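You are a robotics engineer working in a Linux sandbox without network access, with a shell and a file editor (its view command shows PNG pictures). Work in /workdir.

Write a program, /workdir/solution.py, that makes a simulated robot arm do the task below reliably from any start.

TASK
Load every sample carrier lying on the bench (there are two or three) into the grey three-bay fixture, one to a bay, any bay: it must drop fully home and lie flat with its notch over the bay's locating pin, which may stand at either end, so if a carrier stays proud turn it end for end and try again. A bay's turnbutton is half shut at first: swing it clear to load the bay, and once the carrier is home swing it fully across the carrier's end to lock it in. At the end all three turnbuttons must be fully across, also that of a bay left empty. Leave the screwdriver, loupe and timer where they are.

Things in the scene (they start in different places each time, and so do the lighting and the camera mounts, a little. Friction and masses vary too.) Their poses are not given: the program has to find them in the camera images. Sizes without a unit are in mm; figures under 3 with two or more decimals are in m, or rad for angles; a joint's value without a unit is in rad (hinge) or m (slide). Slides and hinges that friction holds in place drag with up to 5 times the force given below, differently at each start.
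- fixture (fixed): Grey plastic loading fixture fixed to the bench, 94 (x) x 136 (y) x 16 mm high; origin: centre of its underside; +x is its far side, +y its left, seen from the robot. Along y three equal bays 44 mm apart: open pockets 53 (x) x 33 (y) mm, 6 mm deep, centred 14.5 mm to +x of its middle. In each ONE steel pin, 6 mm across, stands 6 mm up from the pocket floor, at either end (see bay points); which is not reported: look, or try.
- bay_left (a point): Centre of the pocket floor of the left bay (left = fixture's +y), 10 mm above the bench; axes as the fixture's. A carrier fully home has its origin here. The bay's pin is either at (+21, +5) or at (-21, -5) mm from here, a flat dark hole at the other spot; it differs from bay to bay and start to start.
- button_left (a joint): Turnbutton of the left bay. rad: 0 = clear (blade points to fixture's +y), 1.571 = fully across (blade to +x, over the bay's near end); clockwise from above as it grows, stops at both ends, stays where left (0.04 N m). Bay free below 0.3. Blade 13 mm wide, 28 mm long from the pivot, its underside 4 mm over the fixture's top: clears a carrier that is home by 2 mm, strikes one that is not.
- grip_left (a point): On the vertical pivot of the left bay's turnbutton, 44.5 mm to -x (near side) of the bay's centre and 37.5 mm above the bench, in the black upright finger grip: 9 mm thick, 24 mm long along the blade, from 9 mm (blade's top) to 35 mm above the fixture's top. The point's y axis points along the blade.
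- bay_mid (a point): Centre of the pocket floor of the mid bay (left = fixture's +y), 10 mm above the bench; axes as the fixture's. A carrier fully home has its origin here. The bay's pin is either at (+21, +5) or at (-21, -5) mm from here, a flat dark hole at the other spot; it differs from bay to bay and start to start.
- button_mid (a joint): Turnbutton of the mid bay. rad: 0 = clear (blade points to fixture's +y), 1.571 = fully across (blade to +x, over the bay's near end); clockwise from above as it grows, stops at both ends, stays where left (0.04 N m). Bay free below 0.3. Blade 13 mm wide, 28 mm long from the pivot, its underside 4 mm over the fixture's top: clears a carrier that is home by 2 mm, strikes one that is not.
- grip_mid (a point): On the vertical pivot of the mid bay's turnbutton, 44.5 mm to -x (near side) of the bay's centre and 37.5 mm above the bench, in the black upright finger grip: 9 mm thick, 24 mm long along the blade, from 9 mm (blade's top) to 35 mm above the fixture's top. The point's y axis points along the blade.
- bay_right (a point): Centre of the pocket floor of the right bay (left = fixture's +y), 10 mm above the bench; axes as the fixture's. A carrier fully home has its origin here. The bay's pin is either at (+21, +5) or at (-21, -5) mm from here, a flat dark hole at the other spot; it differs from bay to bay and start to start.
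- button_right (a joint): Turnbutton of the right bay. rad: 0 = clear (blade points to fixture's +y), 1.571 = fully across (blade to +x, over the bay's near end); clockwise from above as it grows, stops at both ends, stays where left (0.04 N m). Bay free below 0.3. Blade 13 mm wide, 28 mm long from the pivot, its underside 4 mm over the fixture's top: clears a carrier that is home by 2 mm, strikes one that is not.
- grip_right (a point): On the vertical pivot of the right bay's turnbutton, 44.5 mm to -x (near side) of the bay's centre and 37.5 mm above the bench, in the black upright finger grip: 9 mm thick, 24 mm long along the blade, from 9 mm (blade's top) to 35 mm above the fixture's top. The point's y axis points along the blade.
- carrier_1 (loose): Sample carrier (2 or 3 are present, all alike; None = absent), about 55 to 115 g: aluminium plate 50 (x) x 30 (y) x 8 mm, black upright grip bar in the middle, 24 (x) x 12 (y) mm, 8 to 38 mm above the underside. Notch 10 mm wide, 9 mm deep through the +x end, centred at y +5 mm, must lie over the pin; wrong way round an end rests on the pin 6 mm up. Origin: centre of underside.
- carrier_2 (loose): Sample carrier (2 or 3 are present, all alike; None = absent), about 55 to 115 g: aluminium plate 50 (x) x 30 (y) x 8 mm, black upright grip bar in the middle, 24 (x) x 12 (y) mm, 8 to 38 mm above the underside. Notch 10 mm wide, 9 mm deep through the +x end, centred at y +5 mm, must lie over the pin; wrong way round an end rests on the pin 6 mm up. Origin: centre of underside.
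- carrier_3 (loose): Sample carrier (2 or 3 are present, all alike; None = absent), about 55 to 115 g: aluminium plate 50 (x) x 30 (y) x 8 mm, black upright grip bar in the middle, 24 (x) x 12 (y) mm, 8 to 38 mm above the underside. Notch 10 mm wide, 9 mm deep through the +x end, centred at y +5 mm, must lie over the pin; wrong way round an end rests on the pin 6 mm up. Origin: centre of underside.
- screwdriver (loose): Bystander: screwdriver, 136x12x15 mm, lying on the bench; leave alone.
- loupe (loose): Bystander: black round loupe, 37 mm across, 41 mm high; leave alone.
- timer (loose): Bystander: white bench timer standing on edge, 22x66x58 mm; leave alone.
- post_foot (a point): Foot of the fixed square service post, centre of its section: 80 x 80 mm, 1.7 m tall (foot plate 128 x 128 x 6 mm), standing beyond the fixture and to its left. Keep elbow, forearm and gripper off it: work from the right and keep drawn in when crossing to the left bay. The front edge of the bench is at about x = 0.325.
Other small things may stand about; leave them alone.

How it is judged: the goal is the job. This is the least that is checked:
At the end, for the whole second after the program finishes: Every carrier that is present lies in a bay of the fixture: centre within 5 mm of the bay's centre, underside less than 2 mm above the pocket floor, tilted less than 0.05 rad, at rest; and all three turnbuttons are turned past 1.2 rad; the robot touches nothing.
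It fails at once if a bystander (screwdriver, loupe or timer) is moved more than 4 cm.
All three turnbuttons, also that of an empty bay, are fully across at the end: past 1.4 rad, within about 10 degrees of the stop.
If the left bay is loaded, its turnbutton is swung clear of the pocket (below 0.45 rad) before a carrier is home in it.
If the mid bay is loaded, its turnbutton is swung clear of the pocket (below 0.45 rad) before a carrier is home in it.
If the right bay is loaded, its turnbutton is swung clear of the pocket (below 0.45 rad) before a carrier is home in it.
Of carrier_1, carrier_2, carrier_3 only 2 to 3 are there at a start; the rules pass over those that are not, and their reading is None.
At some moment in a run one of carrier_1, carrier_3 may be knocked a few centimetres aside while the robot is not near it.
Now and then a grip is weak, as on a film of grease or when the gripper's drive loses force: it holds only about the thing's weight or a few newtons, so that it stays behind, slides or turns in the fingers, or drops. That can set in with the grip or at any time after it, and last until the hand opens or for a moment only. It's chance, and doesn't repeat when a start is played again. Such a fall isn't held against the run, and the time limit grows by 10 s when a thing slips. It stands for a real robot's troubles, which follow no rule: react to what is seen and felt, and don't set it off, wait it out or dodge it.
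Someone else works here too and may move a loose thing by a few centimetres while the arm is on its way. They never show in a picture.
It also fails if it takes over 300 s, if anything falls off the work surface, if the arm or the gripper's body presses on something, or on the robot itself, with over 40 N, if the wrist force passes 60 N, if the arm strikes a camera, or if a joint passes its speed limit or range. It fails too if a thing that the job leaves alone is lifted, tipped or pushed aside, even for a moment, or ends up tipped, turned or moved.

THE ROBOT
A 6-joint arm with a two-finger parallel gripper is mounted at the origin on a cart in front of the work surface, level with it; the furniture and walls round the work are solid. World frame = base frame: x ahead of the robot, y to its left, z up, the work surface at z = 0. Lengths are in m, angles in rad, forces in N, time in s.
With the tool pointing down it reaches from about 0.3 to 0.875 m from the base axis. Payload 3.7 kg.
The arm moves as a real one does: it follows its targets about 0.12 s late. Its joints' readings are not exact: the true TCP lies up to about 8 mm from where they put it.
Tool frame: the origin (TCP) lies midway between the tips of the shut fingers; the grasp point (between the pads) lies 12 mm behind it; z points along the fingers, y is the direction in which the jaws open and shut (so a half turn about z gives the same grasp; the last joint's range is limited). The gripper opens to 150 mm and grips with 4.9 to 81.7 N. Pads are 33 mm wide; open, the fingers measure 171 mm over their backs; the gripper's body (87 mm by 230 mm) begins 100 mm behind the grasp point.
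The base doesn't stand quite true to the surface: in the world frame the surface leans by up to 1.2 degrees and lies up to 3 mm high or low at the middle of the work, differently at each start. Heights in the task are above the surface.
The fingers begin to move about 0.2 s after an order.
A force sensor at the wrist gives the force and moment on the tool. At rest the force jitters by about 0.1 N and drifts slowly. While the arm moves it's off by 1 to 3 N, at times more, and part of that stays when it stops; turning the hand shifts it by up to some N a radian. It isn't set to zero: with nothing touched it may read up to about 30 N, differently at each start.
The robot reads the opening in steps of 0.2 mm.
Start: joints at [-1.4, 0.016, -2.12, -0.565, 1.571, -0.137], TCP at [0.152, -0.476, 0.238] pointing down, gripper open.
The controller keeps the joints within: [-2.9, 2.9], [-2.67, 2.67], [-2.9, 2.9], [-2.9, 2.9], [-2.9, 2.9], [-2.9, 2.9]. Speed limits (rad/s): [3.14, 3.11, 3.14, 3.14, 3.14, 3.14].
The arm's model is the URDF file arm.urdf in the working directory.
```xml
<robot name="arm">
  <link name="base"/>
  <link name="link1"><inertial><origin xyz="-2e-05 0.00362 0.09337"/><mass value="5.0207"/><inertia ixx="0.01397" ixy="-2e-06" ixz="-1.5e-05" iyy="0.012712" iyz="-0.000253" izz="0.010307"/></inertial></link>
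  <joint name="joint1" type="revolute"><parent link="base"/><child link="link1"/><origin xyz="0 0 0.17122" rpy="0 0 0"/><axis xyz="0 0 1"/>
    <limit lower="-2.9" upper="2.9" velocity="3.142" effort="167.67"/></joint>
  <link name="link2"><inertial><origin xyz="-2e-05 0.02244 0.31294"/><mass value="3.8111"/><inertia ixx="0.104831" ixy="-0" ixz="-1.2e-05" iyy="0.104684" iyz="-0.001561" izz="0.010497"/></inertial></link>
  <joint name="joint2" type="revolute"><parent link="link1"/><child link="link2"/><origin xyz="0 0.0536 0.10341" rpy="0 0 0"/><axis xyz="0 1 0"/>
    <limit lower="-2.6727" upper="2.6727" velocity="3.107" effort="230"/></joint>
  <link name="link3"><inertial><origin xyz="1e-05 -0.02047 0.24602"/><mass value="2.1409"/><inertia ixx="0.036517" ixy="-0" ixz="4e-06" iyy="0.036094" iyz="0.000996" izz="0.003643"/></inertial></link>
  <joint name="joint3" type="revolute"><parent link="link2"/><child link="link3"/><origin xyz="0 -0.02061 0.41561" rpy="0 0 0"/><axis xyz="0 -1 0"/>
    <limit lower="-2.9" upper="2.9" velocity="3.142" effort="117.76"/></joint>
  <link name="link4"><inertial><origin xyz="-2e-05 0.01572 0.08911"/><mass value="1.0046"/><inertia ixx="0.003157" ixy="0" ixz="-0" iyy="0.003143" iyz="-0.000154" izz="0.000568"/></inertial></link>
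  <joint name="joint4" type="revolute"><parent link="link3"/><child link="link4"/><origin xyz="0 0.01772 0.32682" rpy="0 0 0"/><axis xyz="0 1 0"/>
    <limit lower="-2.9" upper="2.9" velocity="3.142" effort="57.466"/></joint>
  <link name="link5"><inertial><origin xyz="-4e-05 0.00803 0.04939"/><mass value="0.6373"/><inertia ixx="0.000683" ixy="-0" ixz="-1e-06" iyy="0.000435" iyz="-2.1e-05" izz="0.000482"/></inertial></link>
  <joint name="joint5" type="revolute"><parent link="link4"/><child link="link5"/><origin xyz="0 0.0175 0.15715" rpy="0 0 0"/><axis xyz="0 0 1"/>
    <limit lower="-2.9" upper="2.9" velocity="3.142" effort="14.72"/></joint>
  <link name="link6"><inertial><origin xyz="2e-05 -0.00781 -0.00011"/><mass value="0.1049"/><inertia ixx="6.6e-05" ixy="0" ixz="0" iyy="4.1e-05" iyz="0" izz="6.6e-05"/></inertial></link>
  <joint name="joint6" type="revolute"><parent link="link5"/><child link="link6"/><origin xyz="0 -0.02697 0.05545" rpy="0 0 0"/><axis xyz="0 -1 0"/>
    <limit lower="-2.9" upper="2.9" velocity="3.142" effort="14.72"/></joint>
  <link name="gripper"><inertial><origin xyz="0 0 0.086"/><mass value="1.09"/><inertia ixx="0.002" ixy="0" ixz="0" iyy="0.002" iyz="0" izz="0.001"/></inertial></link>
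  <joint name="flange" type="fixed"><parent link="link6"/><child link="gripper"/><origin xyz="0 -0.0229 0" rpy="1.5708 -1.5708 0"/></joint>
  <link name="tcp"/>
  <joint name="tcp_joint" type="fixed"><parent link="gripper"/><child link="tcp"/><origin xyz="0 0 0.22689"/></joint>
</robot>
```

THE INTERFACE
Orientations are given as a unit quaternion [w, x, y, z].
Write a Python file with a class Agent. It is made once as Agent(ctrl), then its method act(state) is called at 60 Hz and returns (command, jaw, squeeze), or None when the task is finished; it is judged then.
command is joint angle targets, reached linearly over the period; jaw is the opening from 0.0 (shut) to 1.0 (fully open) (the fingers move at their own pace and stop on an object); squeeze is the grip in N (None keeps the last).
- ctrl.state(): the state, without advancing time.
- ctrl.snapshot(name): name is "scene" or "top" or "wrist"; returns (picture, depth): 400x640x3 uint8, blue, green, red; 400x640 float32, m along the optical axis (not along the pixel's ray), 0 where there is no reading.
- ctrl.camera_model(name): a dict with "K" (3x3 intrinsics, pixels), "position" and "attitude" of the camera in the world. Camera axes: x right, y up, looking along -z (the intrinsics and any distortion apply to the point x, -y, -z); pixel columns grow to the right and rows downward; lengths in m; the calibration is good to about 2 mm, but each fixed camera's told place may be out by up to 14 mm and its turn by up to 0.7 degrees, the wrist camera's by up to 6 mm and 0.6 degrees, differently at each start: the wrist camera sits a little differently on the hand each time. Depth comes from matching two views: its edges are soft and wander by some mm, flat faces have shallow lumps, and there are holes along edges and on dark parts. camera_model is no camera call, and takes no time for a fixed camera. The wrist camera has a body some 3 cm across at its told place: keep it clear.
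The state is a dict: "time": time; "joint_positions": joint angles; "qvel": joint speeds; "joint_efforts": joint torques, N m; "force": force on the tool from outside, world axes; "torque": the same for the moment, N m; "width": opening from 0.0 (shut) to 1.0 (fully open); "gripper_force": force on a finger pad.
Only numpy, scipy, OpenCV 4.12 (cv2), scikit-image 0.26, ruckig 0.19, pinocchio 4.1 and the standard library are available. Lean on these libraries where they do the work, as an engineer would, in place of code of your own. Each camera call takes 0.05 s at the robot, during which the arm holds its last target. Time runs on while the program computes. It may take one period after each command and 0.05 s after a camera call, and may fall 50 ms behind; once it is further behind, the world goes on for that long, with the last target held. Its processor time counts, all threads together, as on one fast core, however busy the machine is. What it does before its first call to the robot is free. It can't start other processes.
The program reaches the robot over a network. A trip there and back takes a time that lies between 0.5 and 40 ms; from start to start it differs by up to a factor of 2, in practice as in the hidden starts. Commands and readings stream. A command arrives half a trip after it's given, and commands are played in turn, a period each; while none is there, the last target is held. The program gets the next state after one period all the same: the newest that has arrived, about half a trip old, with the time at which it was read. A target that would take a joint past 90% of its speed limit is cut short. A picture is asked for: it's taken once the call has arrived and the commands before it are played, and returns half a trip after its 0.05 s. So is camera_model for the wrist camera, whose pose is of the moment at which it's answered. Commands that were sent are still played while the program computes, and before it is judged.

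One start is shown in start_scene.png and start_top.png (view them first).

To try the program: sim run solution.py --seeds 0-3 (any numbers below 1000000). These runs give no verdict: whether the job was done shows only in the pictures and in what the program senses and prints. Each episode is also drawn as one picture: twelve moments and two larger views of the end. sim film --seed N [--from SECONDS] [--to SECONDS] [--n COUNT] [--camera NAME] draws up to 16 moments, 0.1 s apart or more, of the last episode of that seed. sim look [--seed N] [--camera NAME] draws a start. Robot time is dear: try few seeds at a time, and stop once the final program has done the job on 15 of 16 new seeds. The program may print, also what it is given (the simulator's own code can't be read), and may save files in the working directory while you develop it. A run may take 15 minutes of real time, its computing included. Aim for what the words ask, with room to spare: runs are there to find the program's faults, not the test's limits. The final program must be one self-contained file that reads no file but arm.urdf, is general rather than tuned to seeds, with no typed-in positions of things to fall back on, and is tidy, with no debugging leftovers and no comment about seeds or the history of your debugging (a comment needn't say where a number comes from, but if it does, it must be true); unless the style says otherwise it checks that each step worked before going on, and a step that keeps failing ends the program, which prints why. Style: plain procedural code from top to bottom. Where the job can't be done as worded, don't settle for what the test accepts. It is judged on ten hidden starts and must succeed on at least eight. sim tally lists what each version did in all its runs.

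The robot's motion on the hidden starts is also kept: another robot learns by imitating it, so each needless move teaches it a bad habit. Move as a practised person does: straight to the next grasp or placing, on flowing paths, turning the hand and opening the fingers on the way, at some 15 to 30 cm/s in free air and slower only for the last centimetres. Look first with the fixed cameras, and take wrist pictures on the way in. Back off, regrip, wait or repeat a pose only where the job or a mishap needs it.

View /workdir/start_scene.png

View /workdir/start_top.png

```bash
cd /workdir; ls -la; cat arm.urdf | head -60; sim --help; nproc; which python python3; python3 -V
```

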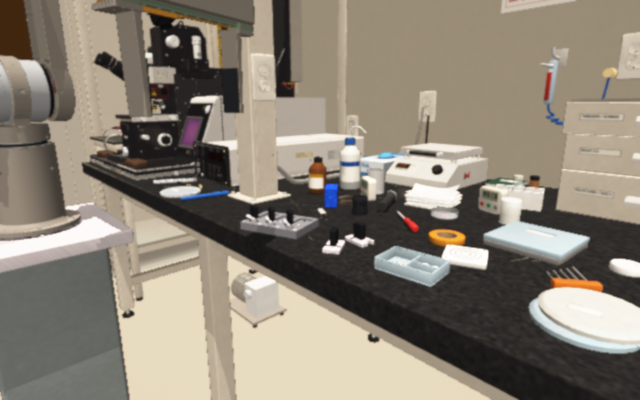

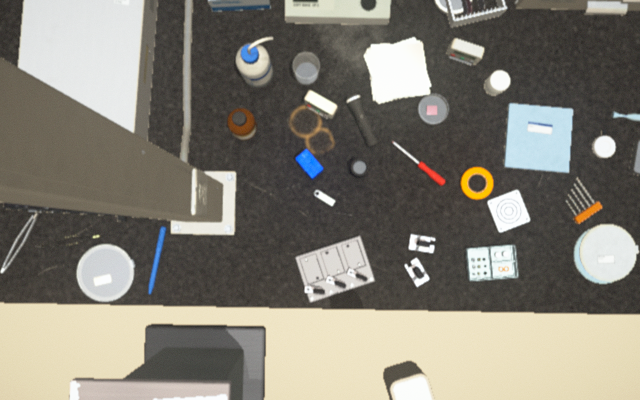

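```text
total 688
drwxr-xr-x  3 agent agent   4096 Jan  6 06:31 .
drwxr-xr-x 23 root  root    4096 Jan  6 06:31 ..
-rw-r--r--  1 agent agent   3048 Jan  1  1970 arm.urdf
drwxr-xr-x  2 agent agent   4096 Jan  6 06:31 pics
-rw-r--r--  1 agent agent 289203 Jan  1  1970 start_scene.png
-rw-r--r--  1 agent agent 395092 Jan  1  1970 start_top.png
<robot name="arm">
  <link name="base"/>
  <link name="link1"><inertial><origin xyz="-2e-05 0.00362 0.09337"/><mass value="5.0207"/><inertia ixx="0.01397" ixy="-2e-06" ixz="-1.5e-05" iyy="0.012712" iyz="-0.000253" izz="0.010307"/></inertial></link>
  <joint name="joint1" type="revolute"><parent link="base"/><child link="link1"/><origin xyz="0 0 0.17122" rpy="0 0 0"/><axis xyz="0 0 1"/>
    <limit lower="-2.9" upper="2.9" velocity="3.142" effort="167.67"/></joint>
  <link name="link2"><inertial><origin xyz="-2e-05 0.02244 0.31294"/><mass value="3.8111"/><inertia ixx="0.104831" ixy="-0" ixz="-1.2e-05" iyy="0.104684" iyz="-0.001561" izz="0.010497"/></inertial></link>
  <joint name="joint2" type="revolute"><parent link="link1"/><child link="link2"/><origin xyz="0 0.0536 0.10341" rpy="0 0 0"/><axis xyz="0 1 0"/>
    <limit lower="-2.6727" upper="2.6727" velocity="3.107" effort="230"/></joint>
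  <link name="link3"><inertial><origin xyz="1e-05 -0.02047 0.24602"/><mass value="2.1409"/><inertia ixx="0.036517" ixy="-0" ixz="4e-06" iyy="0.036094" iyz="0.000996" izz="0.003643"/></inertial></link>
  <joint name="joint3" type="revolute"><parent link="link2"/><child link="link3"/><origin xyz="0 -0.02061 0.41561" rpy="0 0 0"/><axis xyz="0 -1 0"/>
    <limit lower="-2.9" upper="2.9" velocity="3.142" effort="117.76"/></joint>
  <link name="link4"><inertial><origin xyz="-2e-05 0.01572 0.08911"/><mass value="1.0046"/><inertia ixx="0.003157" ixy="0" ixz="-0" iyy="0.003143" iyz="-0.000154" izz="0.000568"/></inertial></link>
  <joint name="joint4" type="revolute"><parent link="link3"/><child link="link4"/><origin xyz="0 0.01772 0.32682" rpy="0 0 0"/><axis xyz="0 1 0"/>
    <limit lower="-2.9" upper="2.9" velocity="3.142" effort="57.466"/></joint>
  <link name="link5"><inertial><origin xyz="-4e-05 0.00803 0.04939"/><mass value="0.6373"/><inertia ixx="0.000683" ixy="-0" ixz="-1e-06" iyy="0.000435" iyz="-2.1e-05" izz="0.000482"/></inertial></link>
  <joint name="joint5" type="revolute"><parent link="link4"/><child link="link5"/><origin xyz="0 0.0175 0.15715" rpy="0 0 0"/><axis xyz="0 0 1"/>
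    <limit lower="-2.9" upper="2.9" velocity="3.142" effort="14.72"/></joint>
  <link name="link6"><inertial><origin xyz="2e-05 -0.00781 -0.00011"/><mass value="0.1049"/><inertia ixx="6.6e-05" ixy="0" ixz="0" iyy="4.1e-05" iyz="0" izz="6.6e-05"/></inertial></link>
  <joint name="joint6" type="revolute"><parent link="link5"/><child link="link6"/><origin xyz="0 -0.02697 0.05545" rpy="0 0 0"/><axis xyz="0 -1 0"/>
    <limit lower="-2.9" upper="2.9" velocity="3.142" effort="14.72"/></joint>
  <link name="gripper"><inertial><origin xyz="0 0 0.086"/><mass value="1.09"/><inertia ixx="0.002" ixy="0" ixz="0" iyy="0.002" iyz="0" izz="0.001"/></inertial></link>
  <joint name="flange" type="fixed"><parent link="link6"/><child link="gripper"/><origin xyz="0 -0.0229 0" rpy="1.5708 -1.5708 0"/></joint>
  <link name="tcp"/>
  <joint name="tcp_joint" type="fixed"><parent link="gripper"/><child link="tcp"/><origin xyz="0 0 0.22689"/></joint>
</robot>usage: sim [-h] {run,look,film,tally} ...

positional arguments:
  {run,look,film,tally}

options:
  -h, --help            show this help message and exit
4
/bin/python
/bin/python3
Python 3.13.15
```

```bash
cd /workdir; for c in run look film tally; do sim $c --help; done; ls pics; sim tally; python -c "import matplotlib; print('mpl')"
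```

```text
usage: sim run [-h] [--seeds SEEDS] [--film] program

positional arguments:
  program

options:
  -h, --help     show this help message and exit
  --seeds SEEDS
  --film
usage: sim look [-h] [--seed SEED] [--camera CAMERA]

options:
  -h, --help       show this help message and exit
  --seed SEED
  --camera CAMERA
usage: sim film [-h] [--seed SEED] [--from START] [--to STOP] [--n N]
                [--camera CAMERA]

options:
  -h, --help       show this help message and exit
  --seed SEED
  --from START
  --to STOP
  --n N
  --camera CAMERA
usage: sim tally [-h] [program]

positional arguments:
  program

options:
  -h, --help  show this help message and exit
no runs yet
Traceback (most recent call last):
  File "<string>", line 1, in <module>
    import matplotlib; print('mpl')
    ^^^^^^^^^^^^^^^^^
ModuleNotFoundError: No module named 'matplotlib'
```

```bash
cd /workdir; for s in 1 2 3 4 5 6; do sim look --seed $s --camera top; done; sim look --seed 1 --camera wrist; sim look --seed 1; ls pics
```

```bash
cd /workdir; mkdir -p dev data; cat > dev/cap0.py <<'E'
import numpy as np, pickle, os, time
class Agent:
    def __init__(s, ctrl):
        s.c=ctrl
    def act(s, st):
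        d={'st':st}
        for n in ('top','scene','wrist'):
            d[n]=(s.c.snapshot(n), s.c.camera_model(n))
            print(n, d[n][1])
        print(st)
        i=len([f for f in os.listdir('/workdir/data') if f.startswith('c0_')])
        pickle.dump(d,open('/workdir/data/c0_%d_%d.pk'%(i,os.getpid()),'wb'))
        return None
E
sim run dev/cap0.py --seeds 0-1; ls data pics
```

```text
picture: /workdir/pics/look_1.png
picture: /workdir/pics/look_2.png
picture: /workdir/pics/look_3.png
picture: /workdir/pics/look_4.png
picture: /workdir/pics/look_5.png
picture: /workdir/pics/look_6.png
picture: /workdir/pics/look_7.png
picture: /workdir/pics/look_8.png
look_1.png
look_2.png
look_3.png
look_4.png
look_5.png
look_6.png
look_7.png
look_8.png
```

```text
seed 0: ran (1.54 s)
  peaks (forces smoothed over 0.04 s; joint_speed as a share of its limit): {'wrist_N': 0.02, 'joint_speed': 0.0}
  printed:
    top {'K': array([[688.45559731,   0.        , 320.54088746],
           [  0.        , 688.45559731, 192.11054012],
           [  0.        ,   0.        ,   1.        ]]), 'position': array([ 0.47200467, -0.32109515,  1.37418775]), 'attitude': array([-0.70573036, -0.02107054,  0.01386529,  0.70803139])}
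    scene {'K': array([[384.19212154,   0.        , 317.15095978],
           [  0.        , 384.19212154, 194.76793394],
           [  0.        ,   0.        ,   1.        ]]), 'position': array([-0.08477895, -1.0159    ,  0.23623503]), 'attitude': array([ 0.71424005,  0.60029585, -0.2123373 , -0.29054932])}
    wrist {'K': array([[428.59702889,   0.        , 315.30424309],
           [  0.        , 428.59702889, 201.16487617],
           [  0.        ,   0.        ,   1.        ]]), 'position': array([ 0.1687625 , -0.54923879,  0.44517963]), 'attitude': array([-0.1523524 ,  0.0182873 , -0.11691939,  0.98121566])}
    {'time': 0.0, 'joint_positions': array([-1.39981737,  0.01619942, -2.11960154, -0.56426107,  1.57080341,
           -0.13684878]), 'qvel': array([ 3.61562137e-04, -2.68661077e-03, -4.65374608e-04, -7.10391547e-04,
           -2.74925393e-04,  4.34344727e-05]), 'joint_efforts': array([-6.08686743e-02, -2.07441289e+01,  1.84444186e+01, -4.81678246e+00,
           -1.39535486e-02,  7.60058463e-03]), 'force': array([  3.83474582,   7.24674722, -12.13041447]), 'torque': array([ 0.24903609, -0.01539781,  0.07016317]), 'gripper_force': 0.0, 'width': 1.00044}
seed 1: ran (1.53 s)
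  peaks (forces smoothed over 0.04 s; joint_speed as a share of its limit): {'wrist_N': 0.03, 'joint_speed': 0.0}
  printed:
    top {'K': array([[688.45559731,   0.        , 320.54088746],
           [  0.        , 688.45559731, 192.11054012],
           [  0.        ,   0.        ,   1.        ]]), 'position': array([ 0.4839451 , -0.31197887,  1.361242  ]), 'attitude': array([-0.70035277, -0.00249044,  0.00412975,  0.71378059])}
    scene {'K': array([[384.19212154,   0.        , 317.15095978],
           [  0.        , 384.19212154, 194.76793394],
           [  0.        ,   0.        ,   1.        ]]), 'position': array([-0.061238  , -0.99224453,  0.24635182]), 'attitude': array([ 0.72501165,  0.58761712, -0.2192707 , -0.2845779 ])}
    wrist {'K': array([[428.59702889,   0.        , 315.30424309],
           [  0.        , 428.59702889, 201.16487617],
           [  0.        ,   0.        ,   1.        ]]), 'position': array([ 0.16872281, -0.54903885,  0.44470815]), 'attitude': array([-0.1523471 ,  0.01829804, -0.11733206,  0.98116702])}
    {'time': 0.0, 'joint_positions': array([-1.39980254,  0.01620242, -2.12046845, -0.56429011,  1.57080122,
           -0.13678835]), 'qvel': array([-0.00013659, -0.00233382, -0.00098423, -0.00030379,  0.00072725,
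            0.00057531]), 'joint_efforts': array([ 3.06007374e-01, -2.09470277e+01,  1.68796049e+01, -4.79622265e+00,
            3.28666118e-02,  1.82000226e-02]), 'force': array([ 1.04500361, -6.99668512, -3.13036978]), 'torque': array([ 0.02388678, -0.00024142,  0.01772495]), 'gripper_force': 0.0, 'width': 1.00044}
2 run
data:
c0_0_1005.pk
c0_1_1003.pk

pics:
look_1.png
look_2.png
look_3.png
look_4.png
look_5.png
look_6.png
look_7.png
look_8.png
```

```bash
cd /workdir; python -c "
import cv2,numpy as np
im=[cv2.imread('pics/look_%d.png'%i) for i in range(1,9)]
print([i.shape for i in im])
cv2.imwrite('pics/m.png',np.vstack([np.hstack(im[i:i+2]) for i in (0,2,4,6)]))"
```

View /workdir/pics/m.png

```text
[(400, 640, 3), (400, 640, 3), (400, 640, 3), (400, 640, 3), (400, 640, 3), (400, 640, 3), (400, 640, 3), (400, 640, 3)]
```

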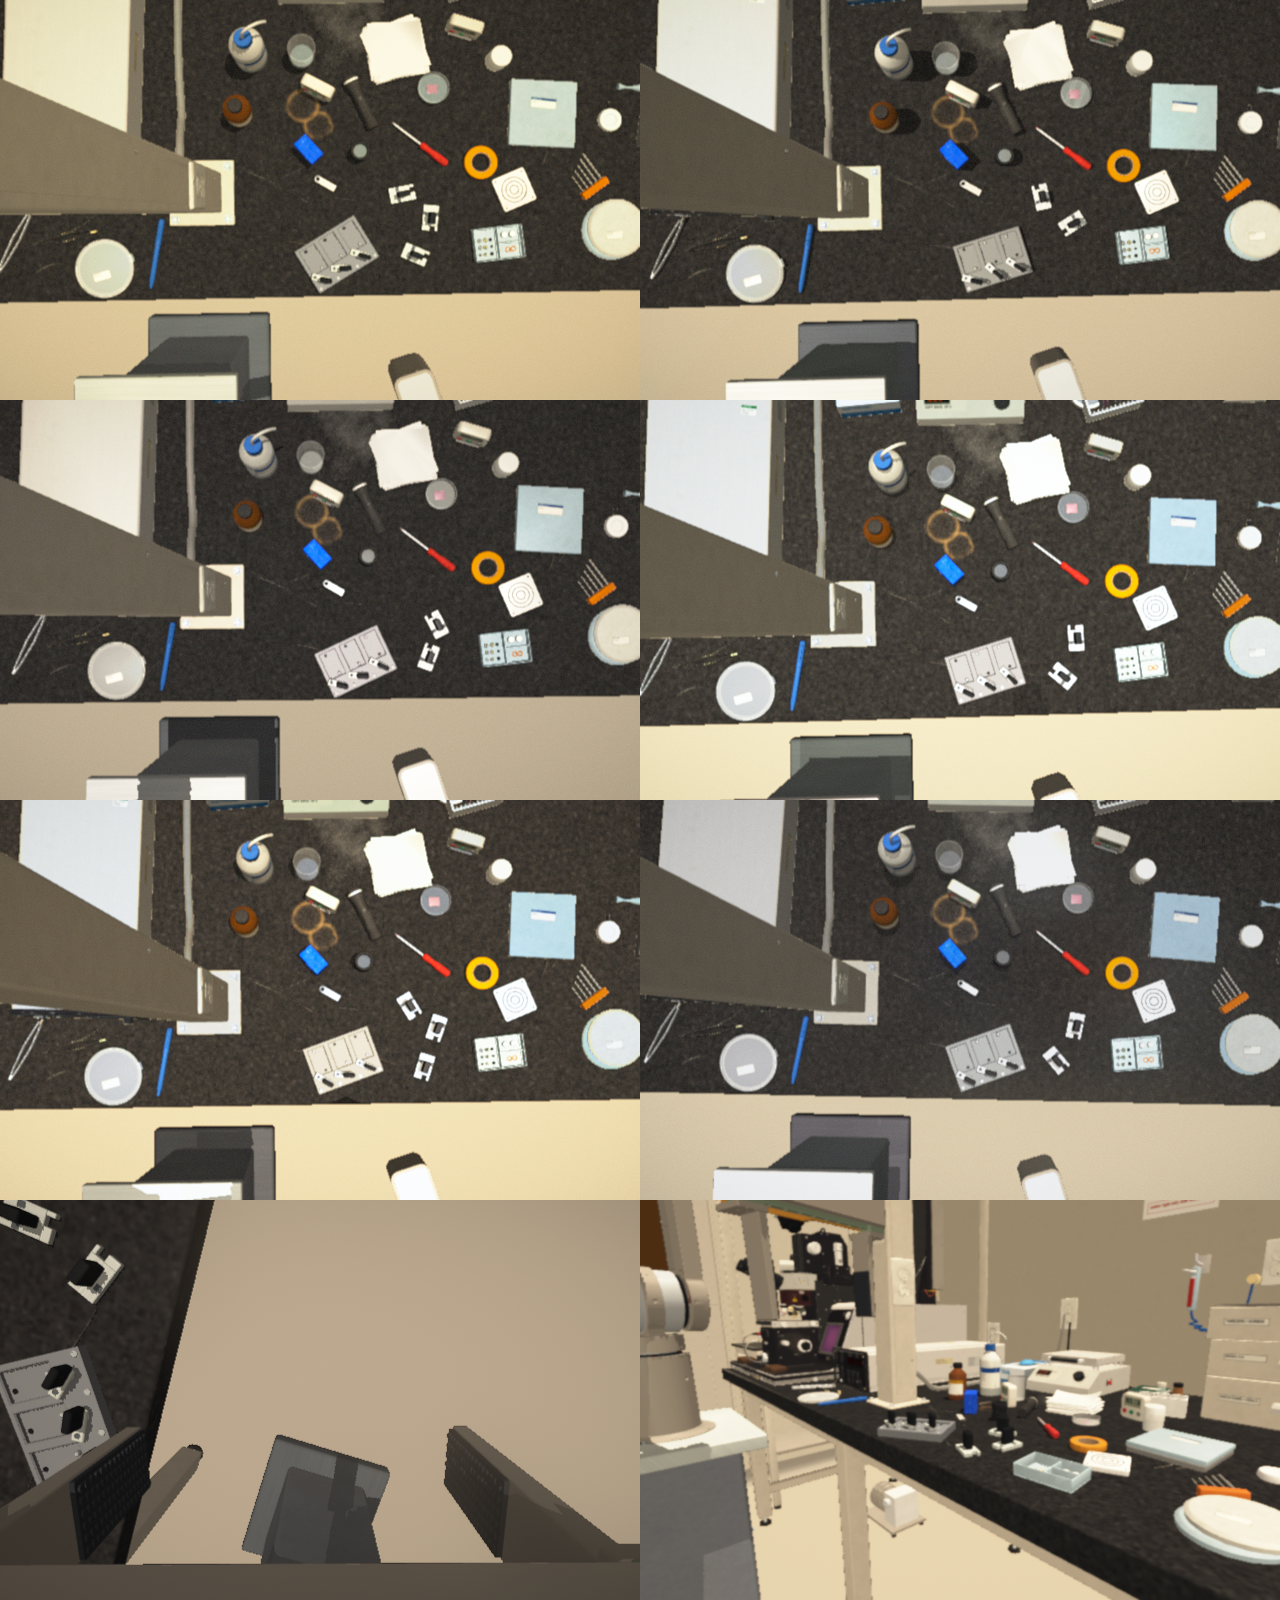

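```bash
cd /workdir; cat > dev/v0.py <<'E'
import pickle,glob,cv2,numpy as np
from scipy.spatial.transform import Rotation as R
import pinocchio as pin
m=pin.buildModelFromUrdf('arm.urdf');dd=m.createData()
rows=[]
for f in sorted(glob.glob('data/c0_*')):
    d=pickle.load(open(f,'rb'))
    (im,de),cm=d['top']
    Rm=R.from_quat(np.roll(cm['attitude'],-1)).as_matrix()@np.diag([1,-1,-1])
    v,u=np.mgrid[:400,:640];K=cm['K']
    P=np.stack([(u-K[0,2])/K[0,0]*de,(v-K[1,2])/K[1,1]*de,de],-1)@Rm.T+cm['position']
    z=np.clip((P[...,2]+.02)/.07*255,0,255).astype(np.uint8)
    zc=cv2.applyColorMap(z,cv2.COLORMAP_JET);zc[de==0]=0
    s=np.s_[170:310,280:460]
    rows.append(np.hstack([cv2.resize(a[s],None,fx=5,fy=5,interpolation=cv2.INTER_CUBIC if a is im else 0) for a in(im,zc)]))
    print(P[268,335],P[244,422],P[203,205])
    pin.framesForwardKinematics(m,dd,d['st']['joint_positions']);T=dd.oMf[m.getFrameId('tcp')].homogeneous
    (im,de),cm=d['wrist']
    C=np.eye(4);C[:3,:3]=R.from_quat(np.roll(cm['attitude'],-1)).as_matrix()@np.diag([1,-1,-1]);C[:3,3]=cm['position']
    print(T.round(4));print((np.linalg.inv(T)@C).round(4))
cv2.imwrite('pics/m.png',np.vstack(rows))
zc=cv2.applyColorMap(np.clip((de-.1)/.45*255,0,255).astype(np.uint8),cv2.COLORMAP_JET);zc[de==0]=0
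cv2.imwrite('pics/m2.png',cv2.resize(np.vstack([im,zc]),None,fx=2,fy=2,interpolation=cv2.INTER_CUBIC))
E
python dev/v0.py
```

View /workdir/pics/m.png

View /workdir/pics/m2.png

```text
[ 0.34923412 -0.34033161  0.02972104] [ 0.39019173 -0.51405469 -0.00162546] [ 0.4803065  -0.12846879  0.25315447]
[[ 3.029e-01 -9.530e-01 -3.000e-04  1.514e-01]
 [-9.530e-01 -3.029e-01  1.600e-03 -4.759e-01]
 [-1.600e-03 -2.000e-04 -1.000e+00  2.379e-01]
 [ 0.000e+00  0.000e+00  0.000e+00  1.000e+00]]
[[ 3.000e-04 -9.722e-01 -2.343e-01  7.460e-02]
 [ 1.000e+00  2.000e-04  4.000e-04  5.600e-03]
 [-4.000e-04 -2.343e-01  9.722e-01 -2.070e-01]
 [ 0.000e+00  0.000e+00  0.000e+00  1.000e+00]]
[ 0.39012172 -0.33525889  0.02045008] [ 0.43626922 -0.5071429   0.01072818] [ 0.5054495  -0.14660499  0.39595675]
[[ 3.030e-01 -9.530e-01 -1.000e-04  1.515e-01]
 [-9.530e-01 -3.030e-01  7.000e-04 -4.763e-01]
 [-7.000e-04 -1.000e-04 -1.000e+00  2.383e-01]
 [ 0.000e+00  0.000e+00  0.000e+00  1.000e+00]]
[[ 3.000e-04 -9.722e-01 -2.343e-01  7.460e-02]
 [ 1.000e+00  2.000e-04  4.000e-04  5.600e-03]
 [-4.000e-04 -2.343e-01  9.722e-01 -2.070e-01]
 [ 0.000e+00  0.000e+00  0.000e+00  1.000e+00]]
```

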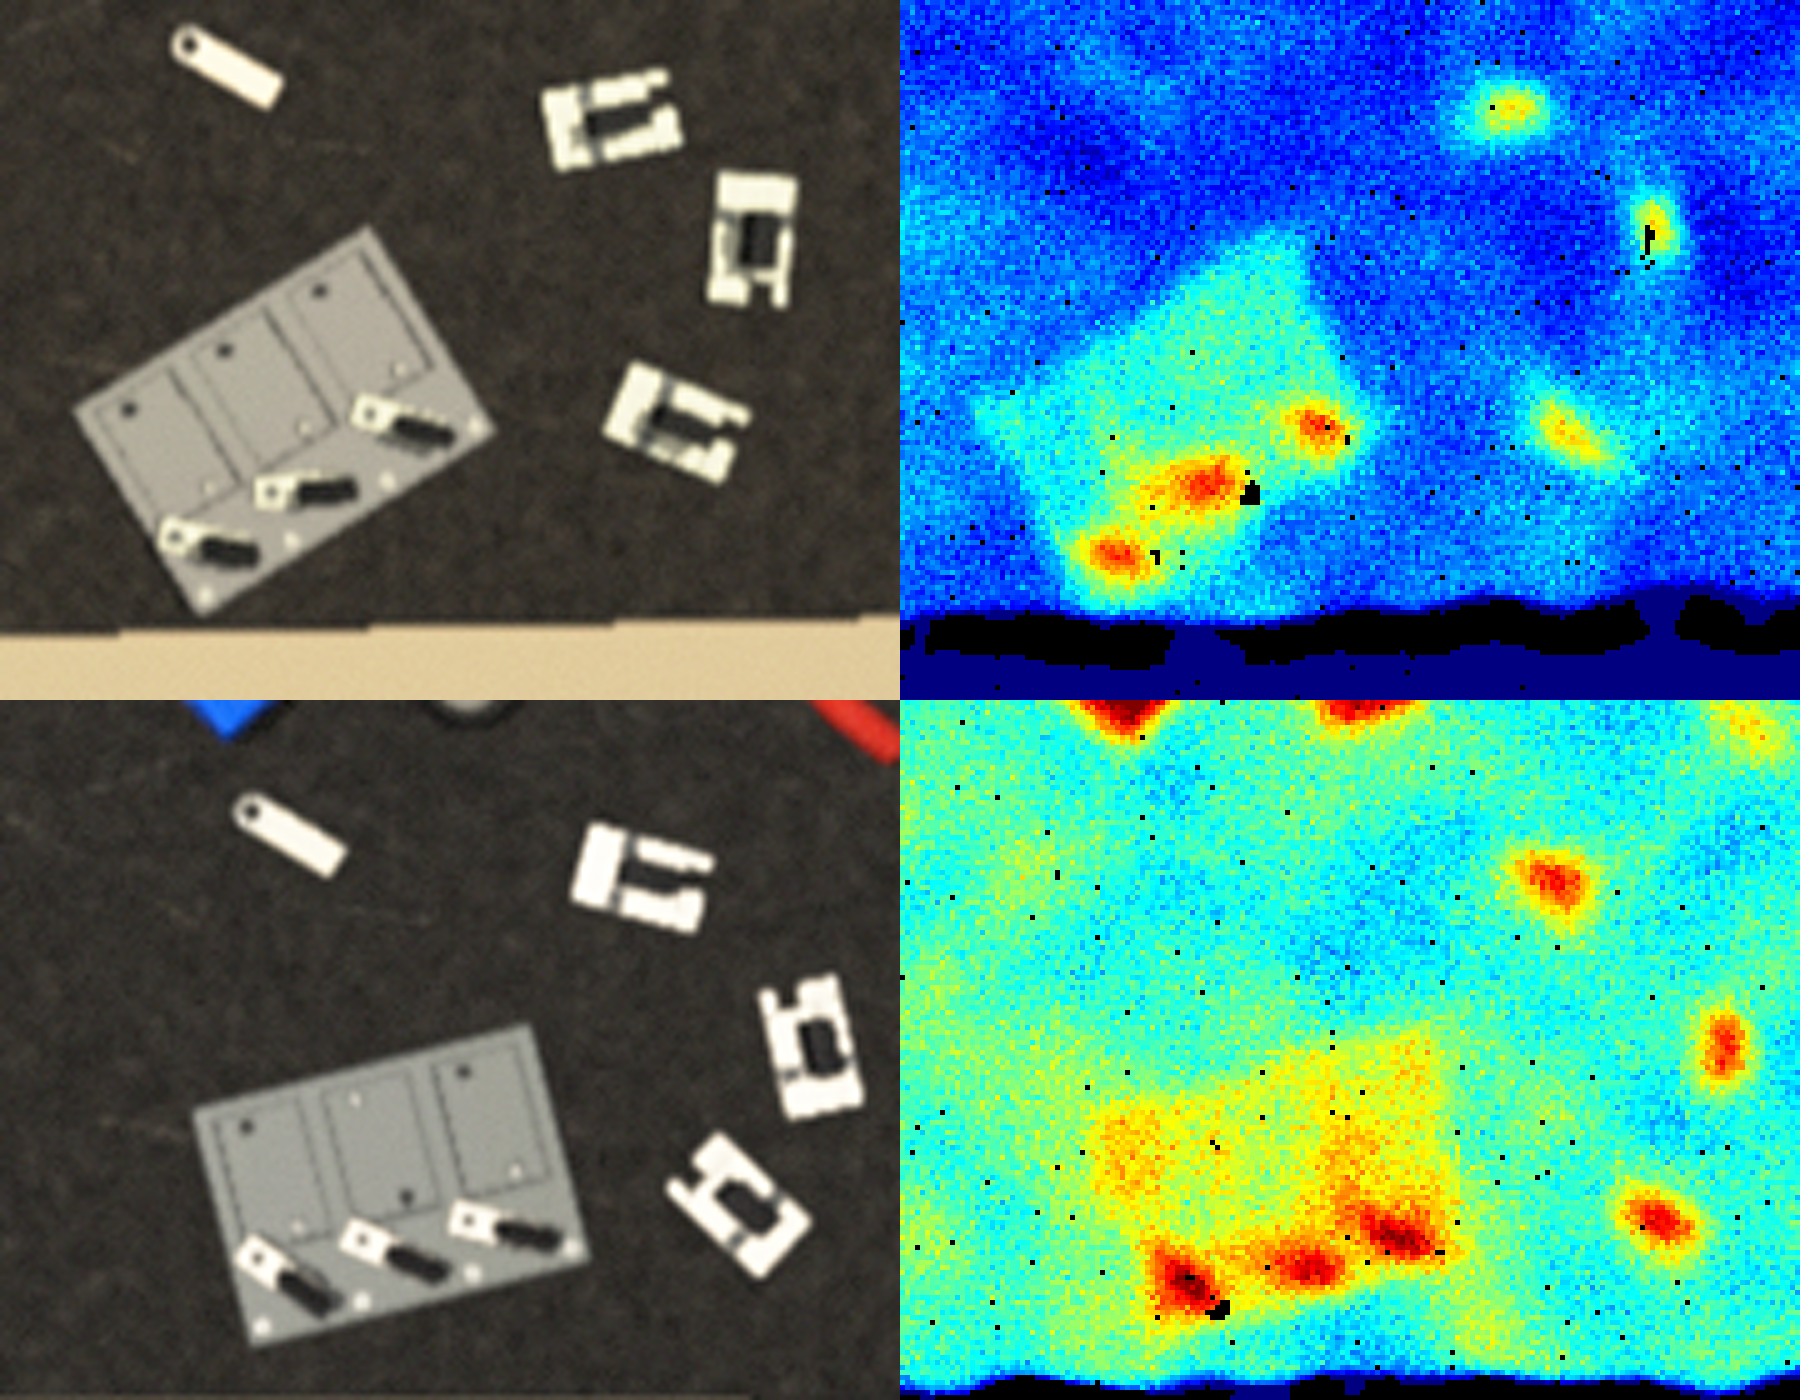

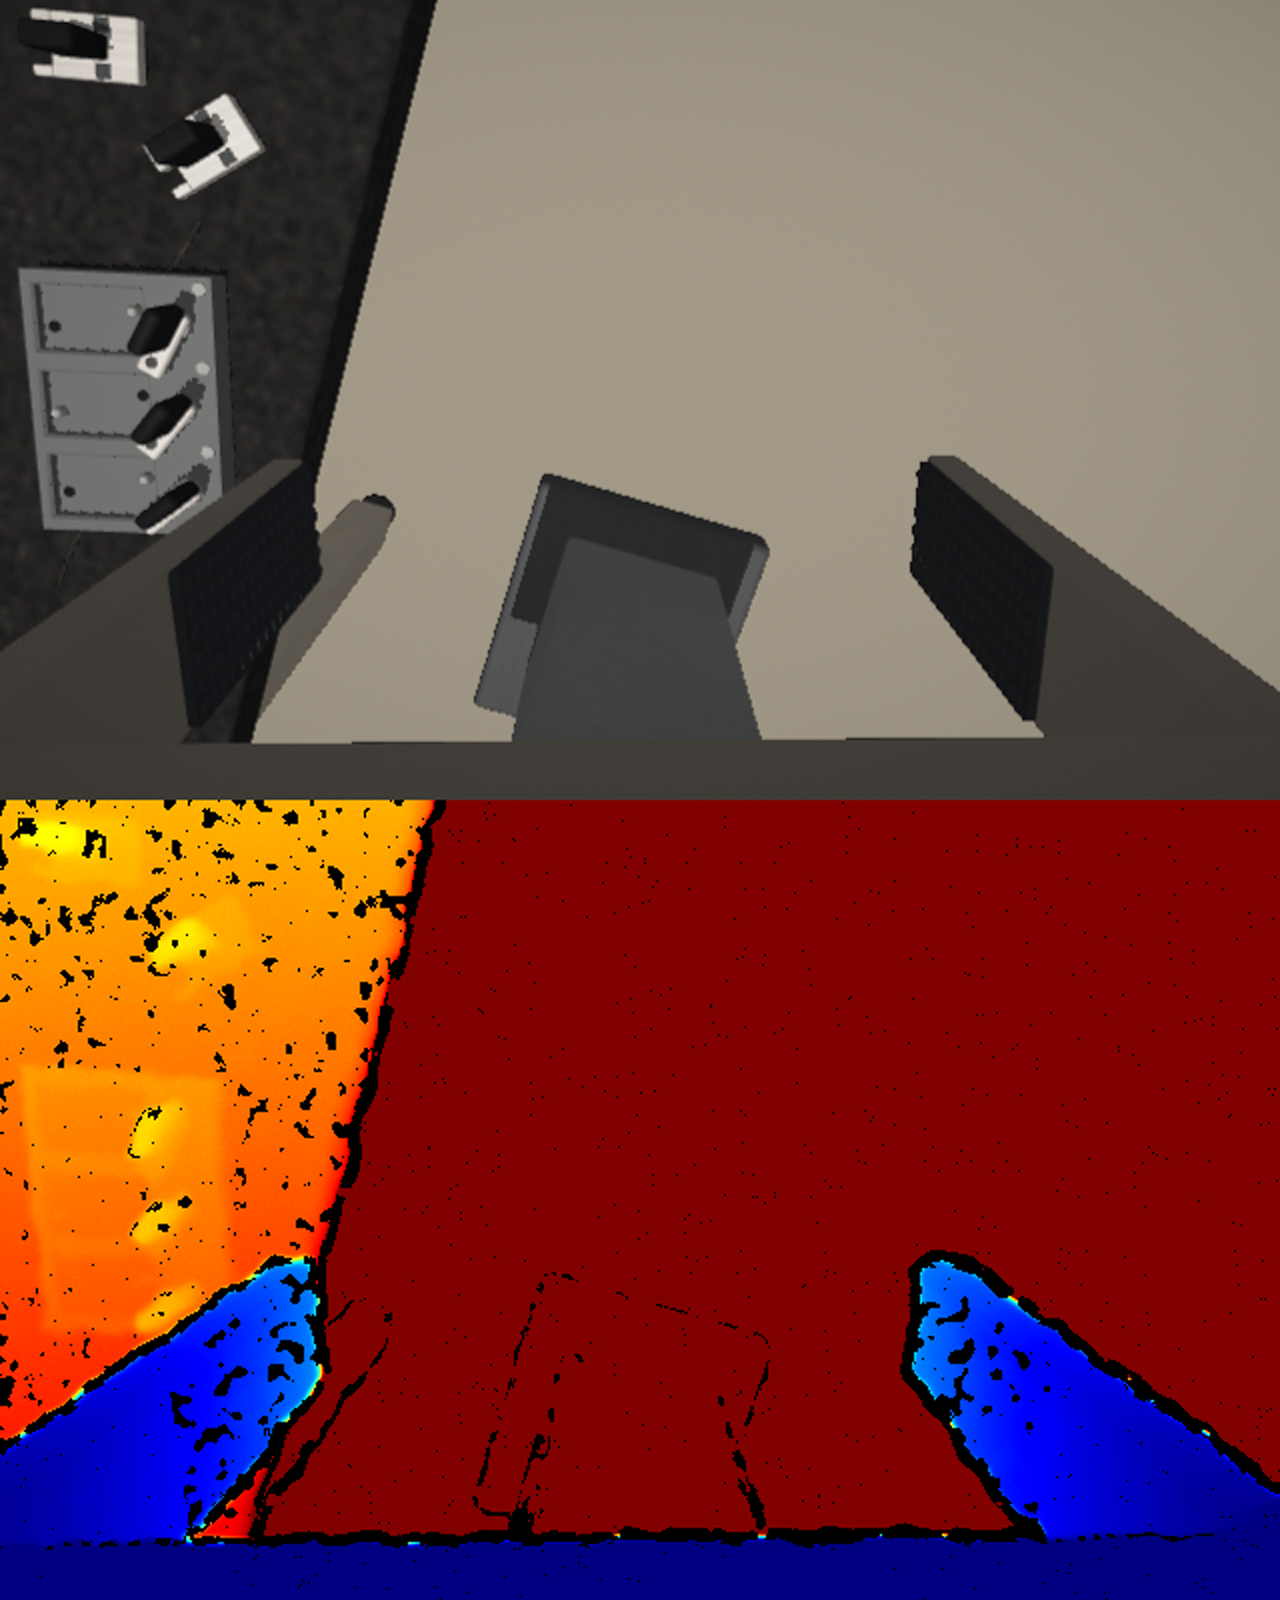

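```bash
cd /workdir; cat > dev/cap1.py <<'E'
import numpy as np, pickle, os, time, cv2
import pinocchio as pin
from scipy.spatial.transform import Rotation as R
m=pin.buildModelFromUrdf('arm.urdf');dd=m.createData();TCP=m.getFrameId('tcp')
def fk(q):
    pin.framesForwardKinematics(m,dd,q);return dd.oMf[TCP].homogeneous.copy()
def ik(p,q):
    c,s=np.cos(p[3]),np.sin(p[3]);Rt=np.array([[c,s,0],[s,-c,0],[0,0,-1]])
    for _ in range(3):
        T=fk(q);e=np.r_[p[:3]-T[:3,3],pin.log3(Rt@T[:3,:3].T)]
        q=q+np.linalg.solve(pin.computeFrameJacobian(m,dd,q,TCP,pin.LOCAL_WORLD_ALIGNED),e)
    return q
class Agent:
    def __init__(s, ctrl):
        s.c=ctrl;s.g=s.run();s.log=[];s.shots=[];s.jaw=1.
    def act(s, st):
        s.st=st;r=next(s.g,None)
        if r: s.log.append((st,r,s.p.copy()))
        return r
    def go(s,p,T,hold=.5,snap=None):
        p0=s.p.copy();p=np.array(p);n=int(T*60)
        for i in range(1,n+1+int(hold*60)):
            u=min(1,i/n);s.p=p0+(p-p0)*u**3*(10-15*u+6*u*u);s.q=ik(s.p,s.q)
            if snap and i==n//2: s.snap(snap)
            yield s.q,s.jaw,20
    def snap(s,tag):
        a=s.c.state();im=s.c.snapshot('wrist');b=s.c.state()
        s.shots.append(dict(tag=tag,im=im[0],de=im[1],a=a,b=b))
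    def run(s):
        s.q=s.st['joint_positions'].copy();T=fk(s.q);s.p=np.r_[T[:3,3],np.arctan2(T[1,0],T[0,0])]
        D={n:(s.c.snapshot(n),s.c.camera_model(n)) for n in('top','wrist')}
        s.snap('start')
        (im,de),cm=D['top'];g=cv2.cvtColor(im,6);K=cm['K']
        Rm=R.from_quat(np.roll(cm['attitude'],-1)).as_matrix()@np.diag([1,-1,-1])
        def w(uv):
            r=Rm@np.array([(uv[0]-K[0,2])/K[0,0],(uv[1]-K[1,2])/K[1,1],1]);return (cm['position']+r*(.016-cm['position'][2])/r[2])[:2]
        car=[]
        for c in cv2.findContours((g>95).astype(np.uint8),0,2)[0]:
            (x,y),(a,b),an=cv2.minAreaRect(np.array([w(p) for p in c[:,0]],np.float32)*1000)
            if a>b:a,b,an=b,a,an+90
            if abs(a-94)<8 and abs(b-136)<8: F=np.array([x,y])/1000;fy=np.radians((an+90)%180-90)
        print(F,fy)
        s.jaw=.2
        yield from s.go([*F,.16,fy-2.2],2);s.snap('high')
        for z,y in((.09,-2.2),(.09,-1.57),(.09,-.8),(.09,0),(.09,-3.14)):
            yield from s.go([*F,z,fy+y],1.2 if y>-3 else 2.4);s.snap('cal')
        yield from s.go([*F,.17,fy-3.14],.8,snap='moving');s.snap('cal')
        s.jaw=.08
        yield from s.go([F[0]+.03,F[1]-.15,.09,fy-2],1.2,snap='moving');s.snap('car')
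        pickle.dump((D,s.shots,s.log,F,fy),open('/workdir/data/c1_%d.pk'%int(cm['position'][0]*1e5),'wb'))
E
sim run dev/cap1.py --seeds 0-5; ls data pics
```

```text
seed 0: ran (17.51 s)
  peaks (forces smoothed over 0.04 s; joint_speed as a share of its limit): {'wrist_N': 1.76, 'joint_speed': 0.77}
  printed:
    [ 0.39256491 -0.37965863] 0.24643353087588069
seed 1: ran (17.57 s, 0.06 s of it while the program computed)
  peaks (forces smoothed over 0.04 s; joint_speed as a share of its limit): {'wrist_N': 1.78, 'joint_speed': 0.77}
  printed:
    [ 0.37575089 -0.34372424] 0.5351336253592182
seed 2: ran (17.37 s)
  peaks (forces smoothed over 0.04 s; joint_speed as a share of its limit): {'wrist_N': 1.65, 'joint_speed': 0.77}; upsets: ['carrier_2 was moved 19 mm at 3.5 s']
  printed:
    [ 0.39013898 -0.37591806] 0.276964192704874
seed 3: ran (17.38 s)
  peaks (forces smoothed over 0.04 s; joint_speed as a share of its limit): {'wrist_N': 1.64, 'joint_speed': 0.77}; upsets: ['carrier_1 was moved 25 mm at 1.0 s']
  printed:
    [ 0.37705963 -0.39469006] 0.4252548944443978
seed 4: ran (17.62 s, 0.11 s of it while the program computed)
  peaks (forces smoothed over 0.04 s; joint_speed as a share of its limit): {'wrist_N': 1.76, 'joint_speed': 0.77}
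  printed:
    [ 0.38207239 -0.36761084] 0.2650461140630923
seed 5: ran (17.44 s, 0.07 s of it while the program computed)
  peaks (forces smoothed over 0.04 s; joint_speed as a share of its limit): {'wrist_N': 1.65, 'joint_speed': 0.77}
  printed:
    [ 0.38928708 -0.36421283] 0.32754224904787277
seed 0 drawn, picture: /workdir/pics/film_8_0.png
seed 1 drawn, picture: /workdir/pics/film_8_1.png
seed 2 drawn, picture: /workdir/pics/film_8_2.png
seed 3 drawn, picture: /workdir/pics/film_8_3.png
seed 4 drawn, picture: /workdir/pics/film_8_4.png
seed 5 drawn, picture: /workdir/pics/film_8_5.png
6 run
data:
c0_0_1005.pk
c0_1_1003.pk
c1_44142.pk
c1_44268.pk
c1_44977.pk
c1_47200.pk
c1_48115.pk
c1_48394.pk

pics:
film_8_0.png
film_8_1.png
film_8_2.png
film_8_3.png
film_8_4.png
film_8_5.png
look_1.png
look_2.png
look_3.png
look_4.png
look_5.png
look_6.png
look_7.png
look_8.png
m.png
m2.png
```

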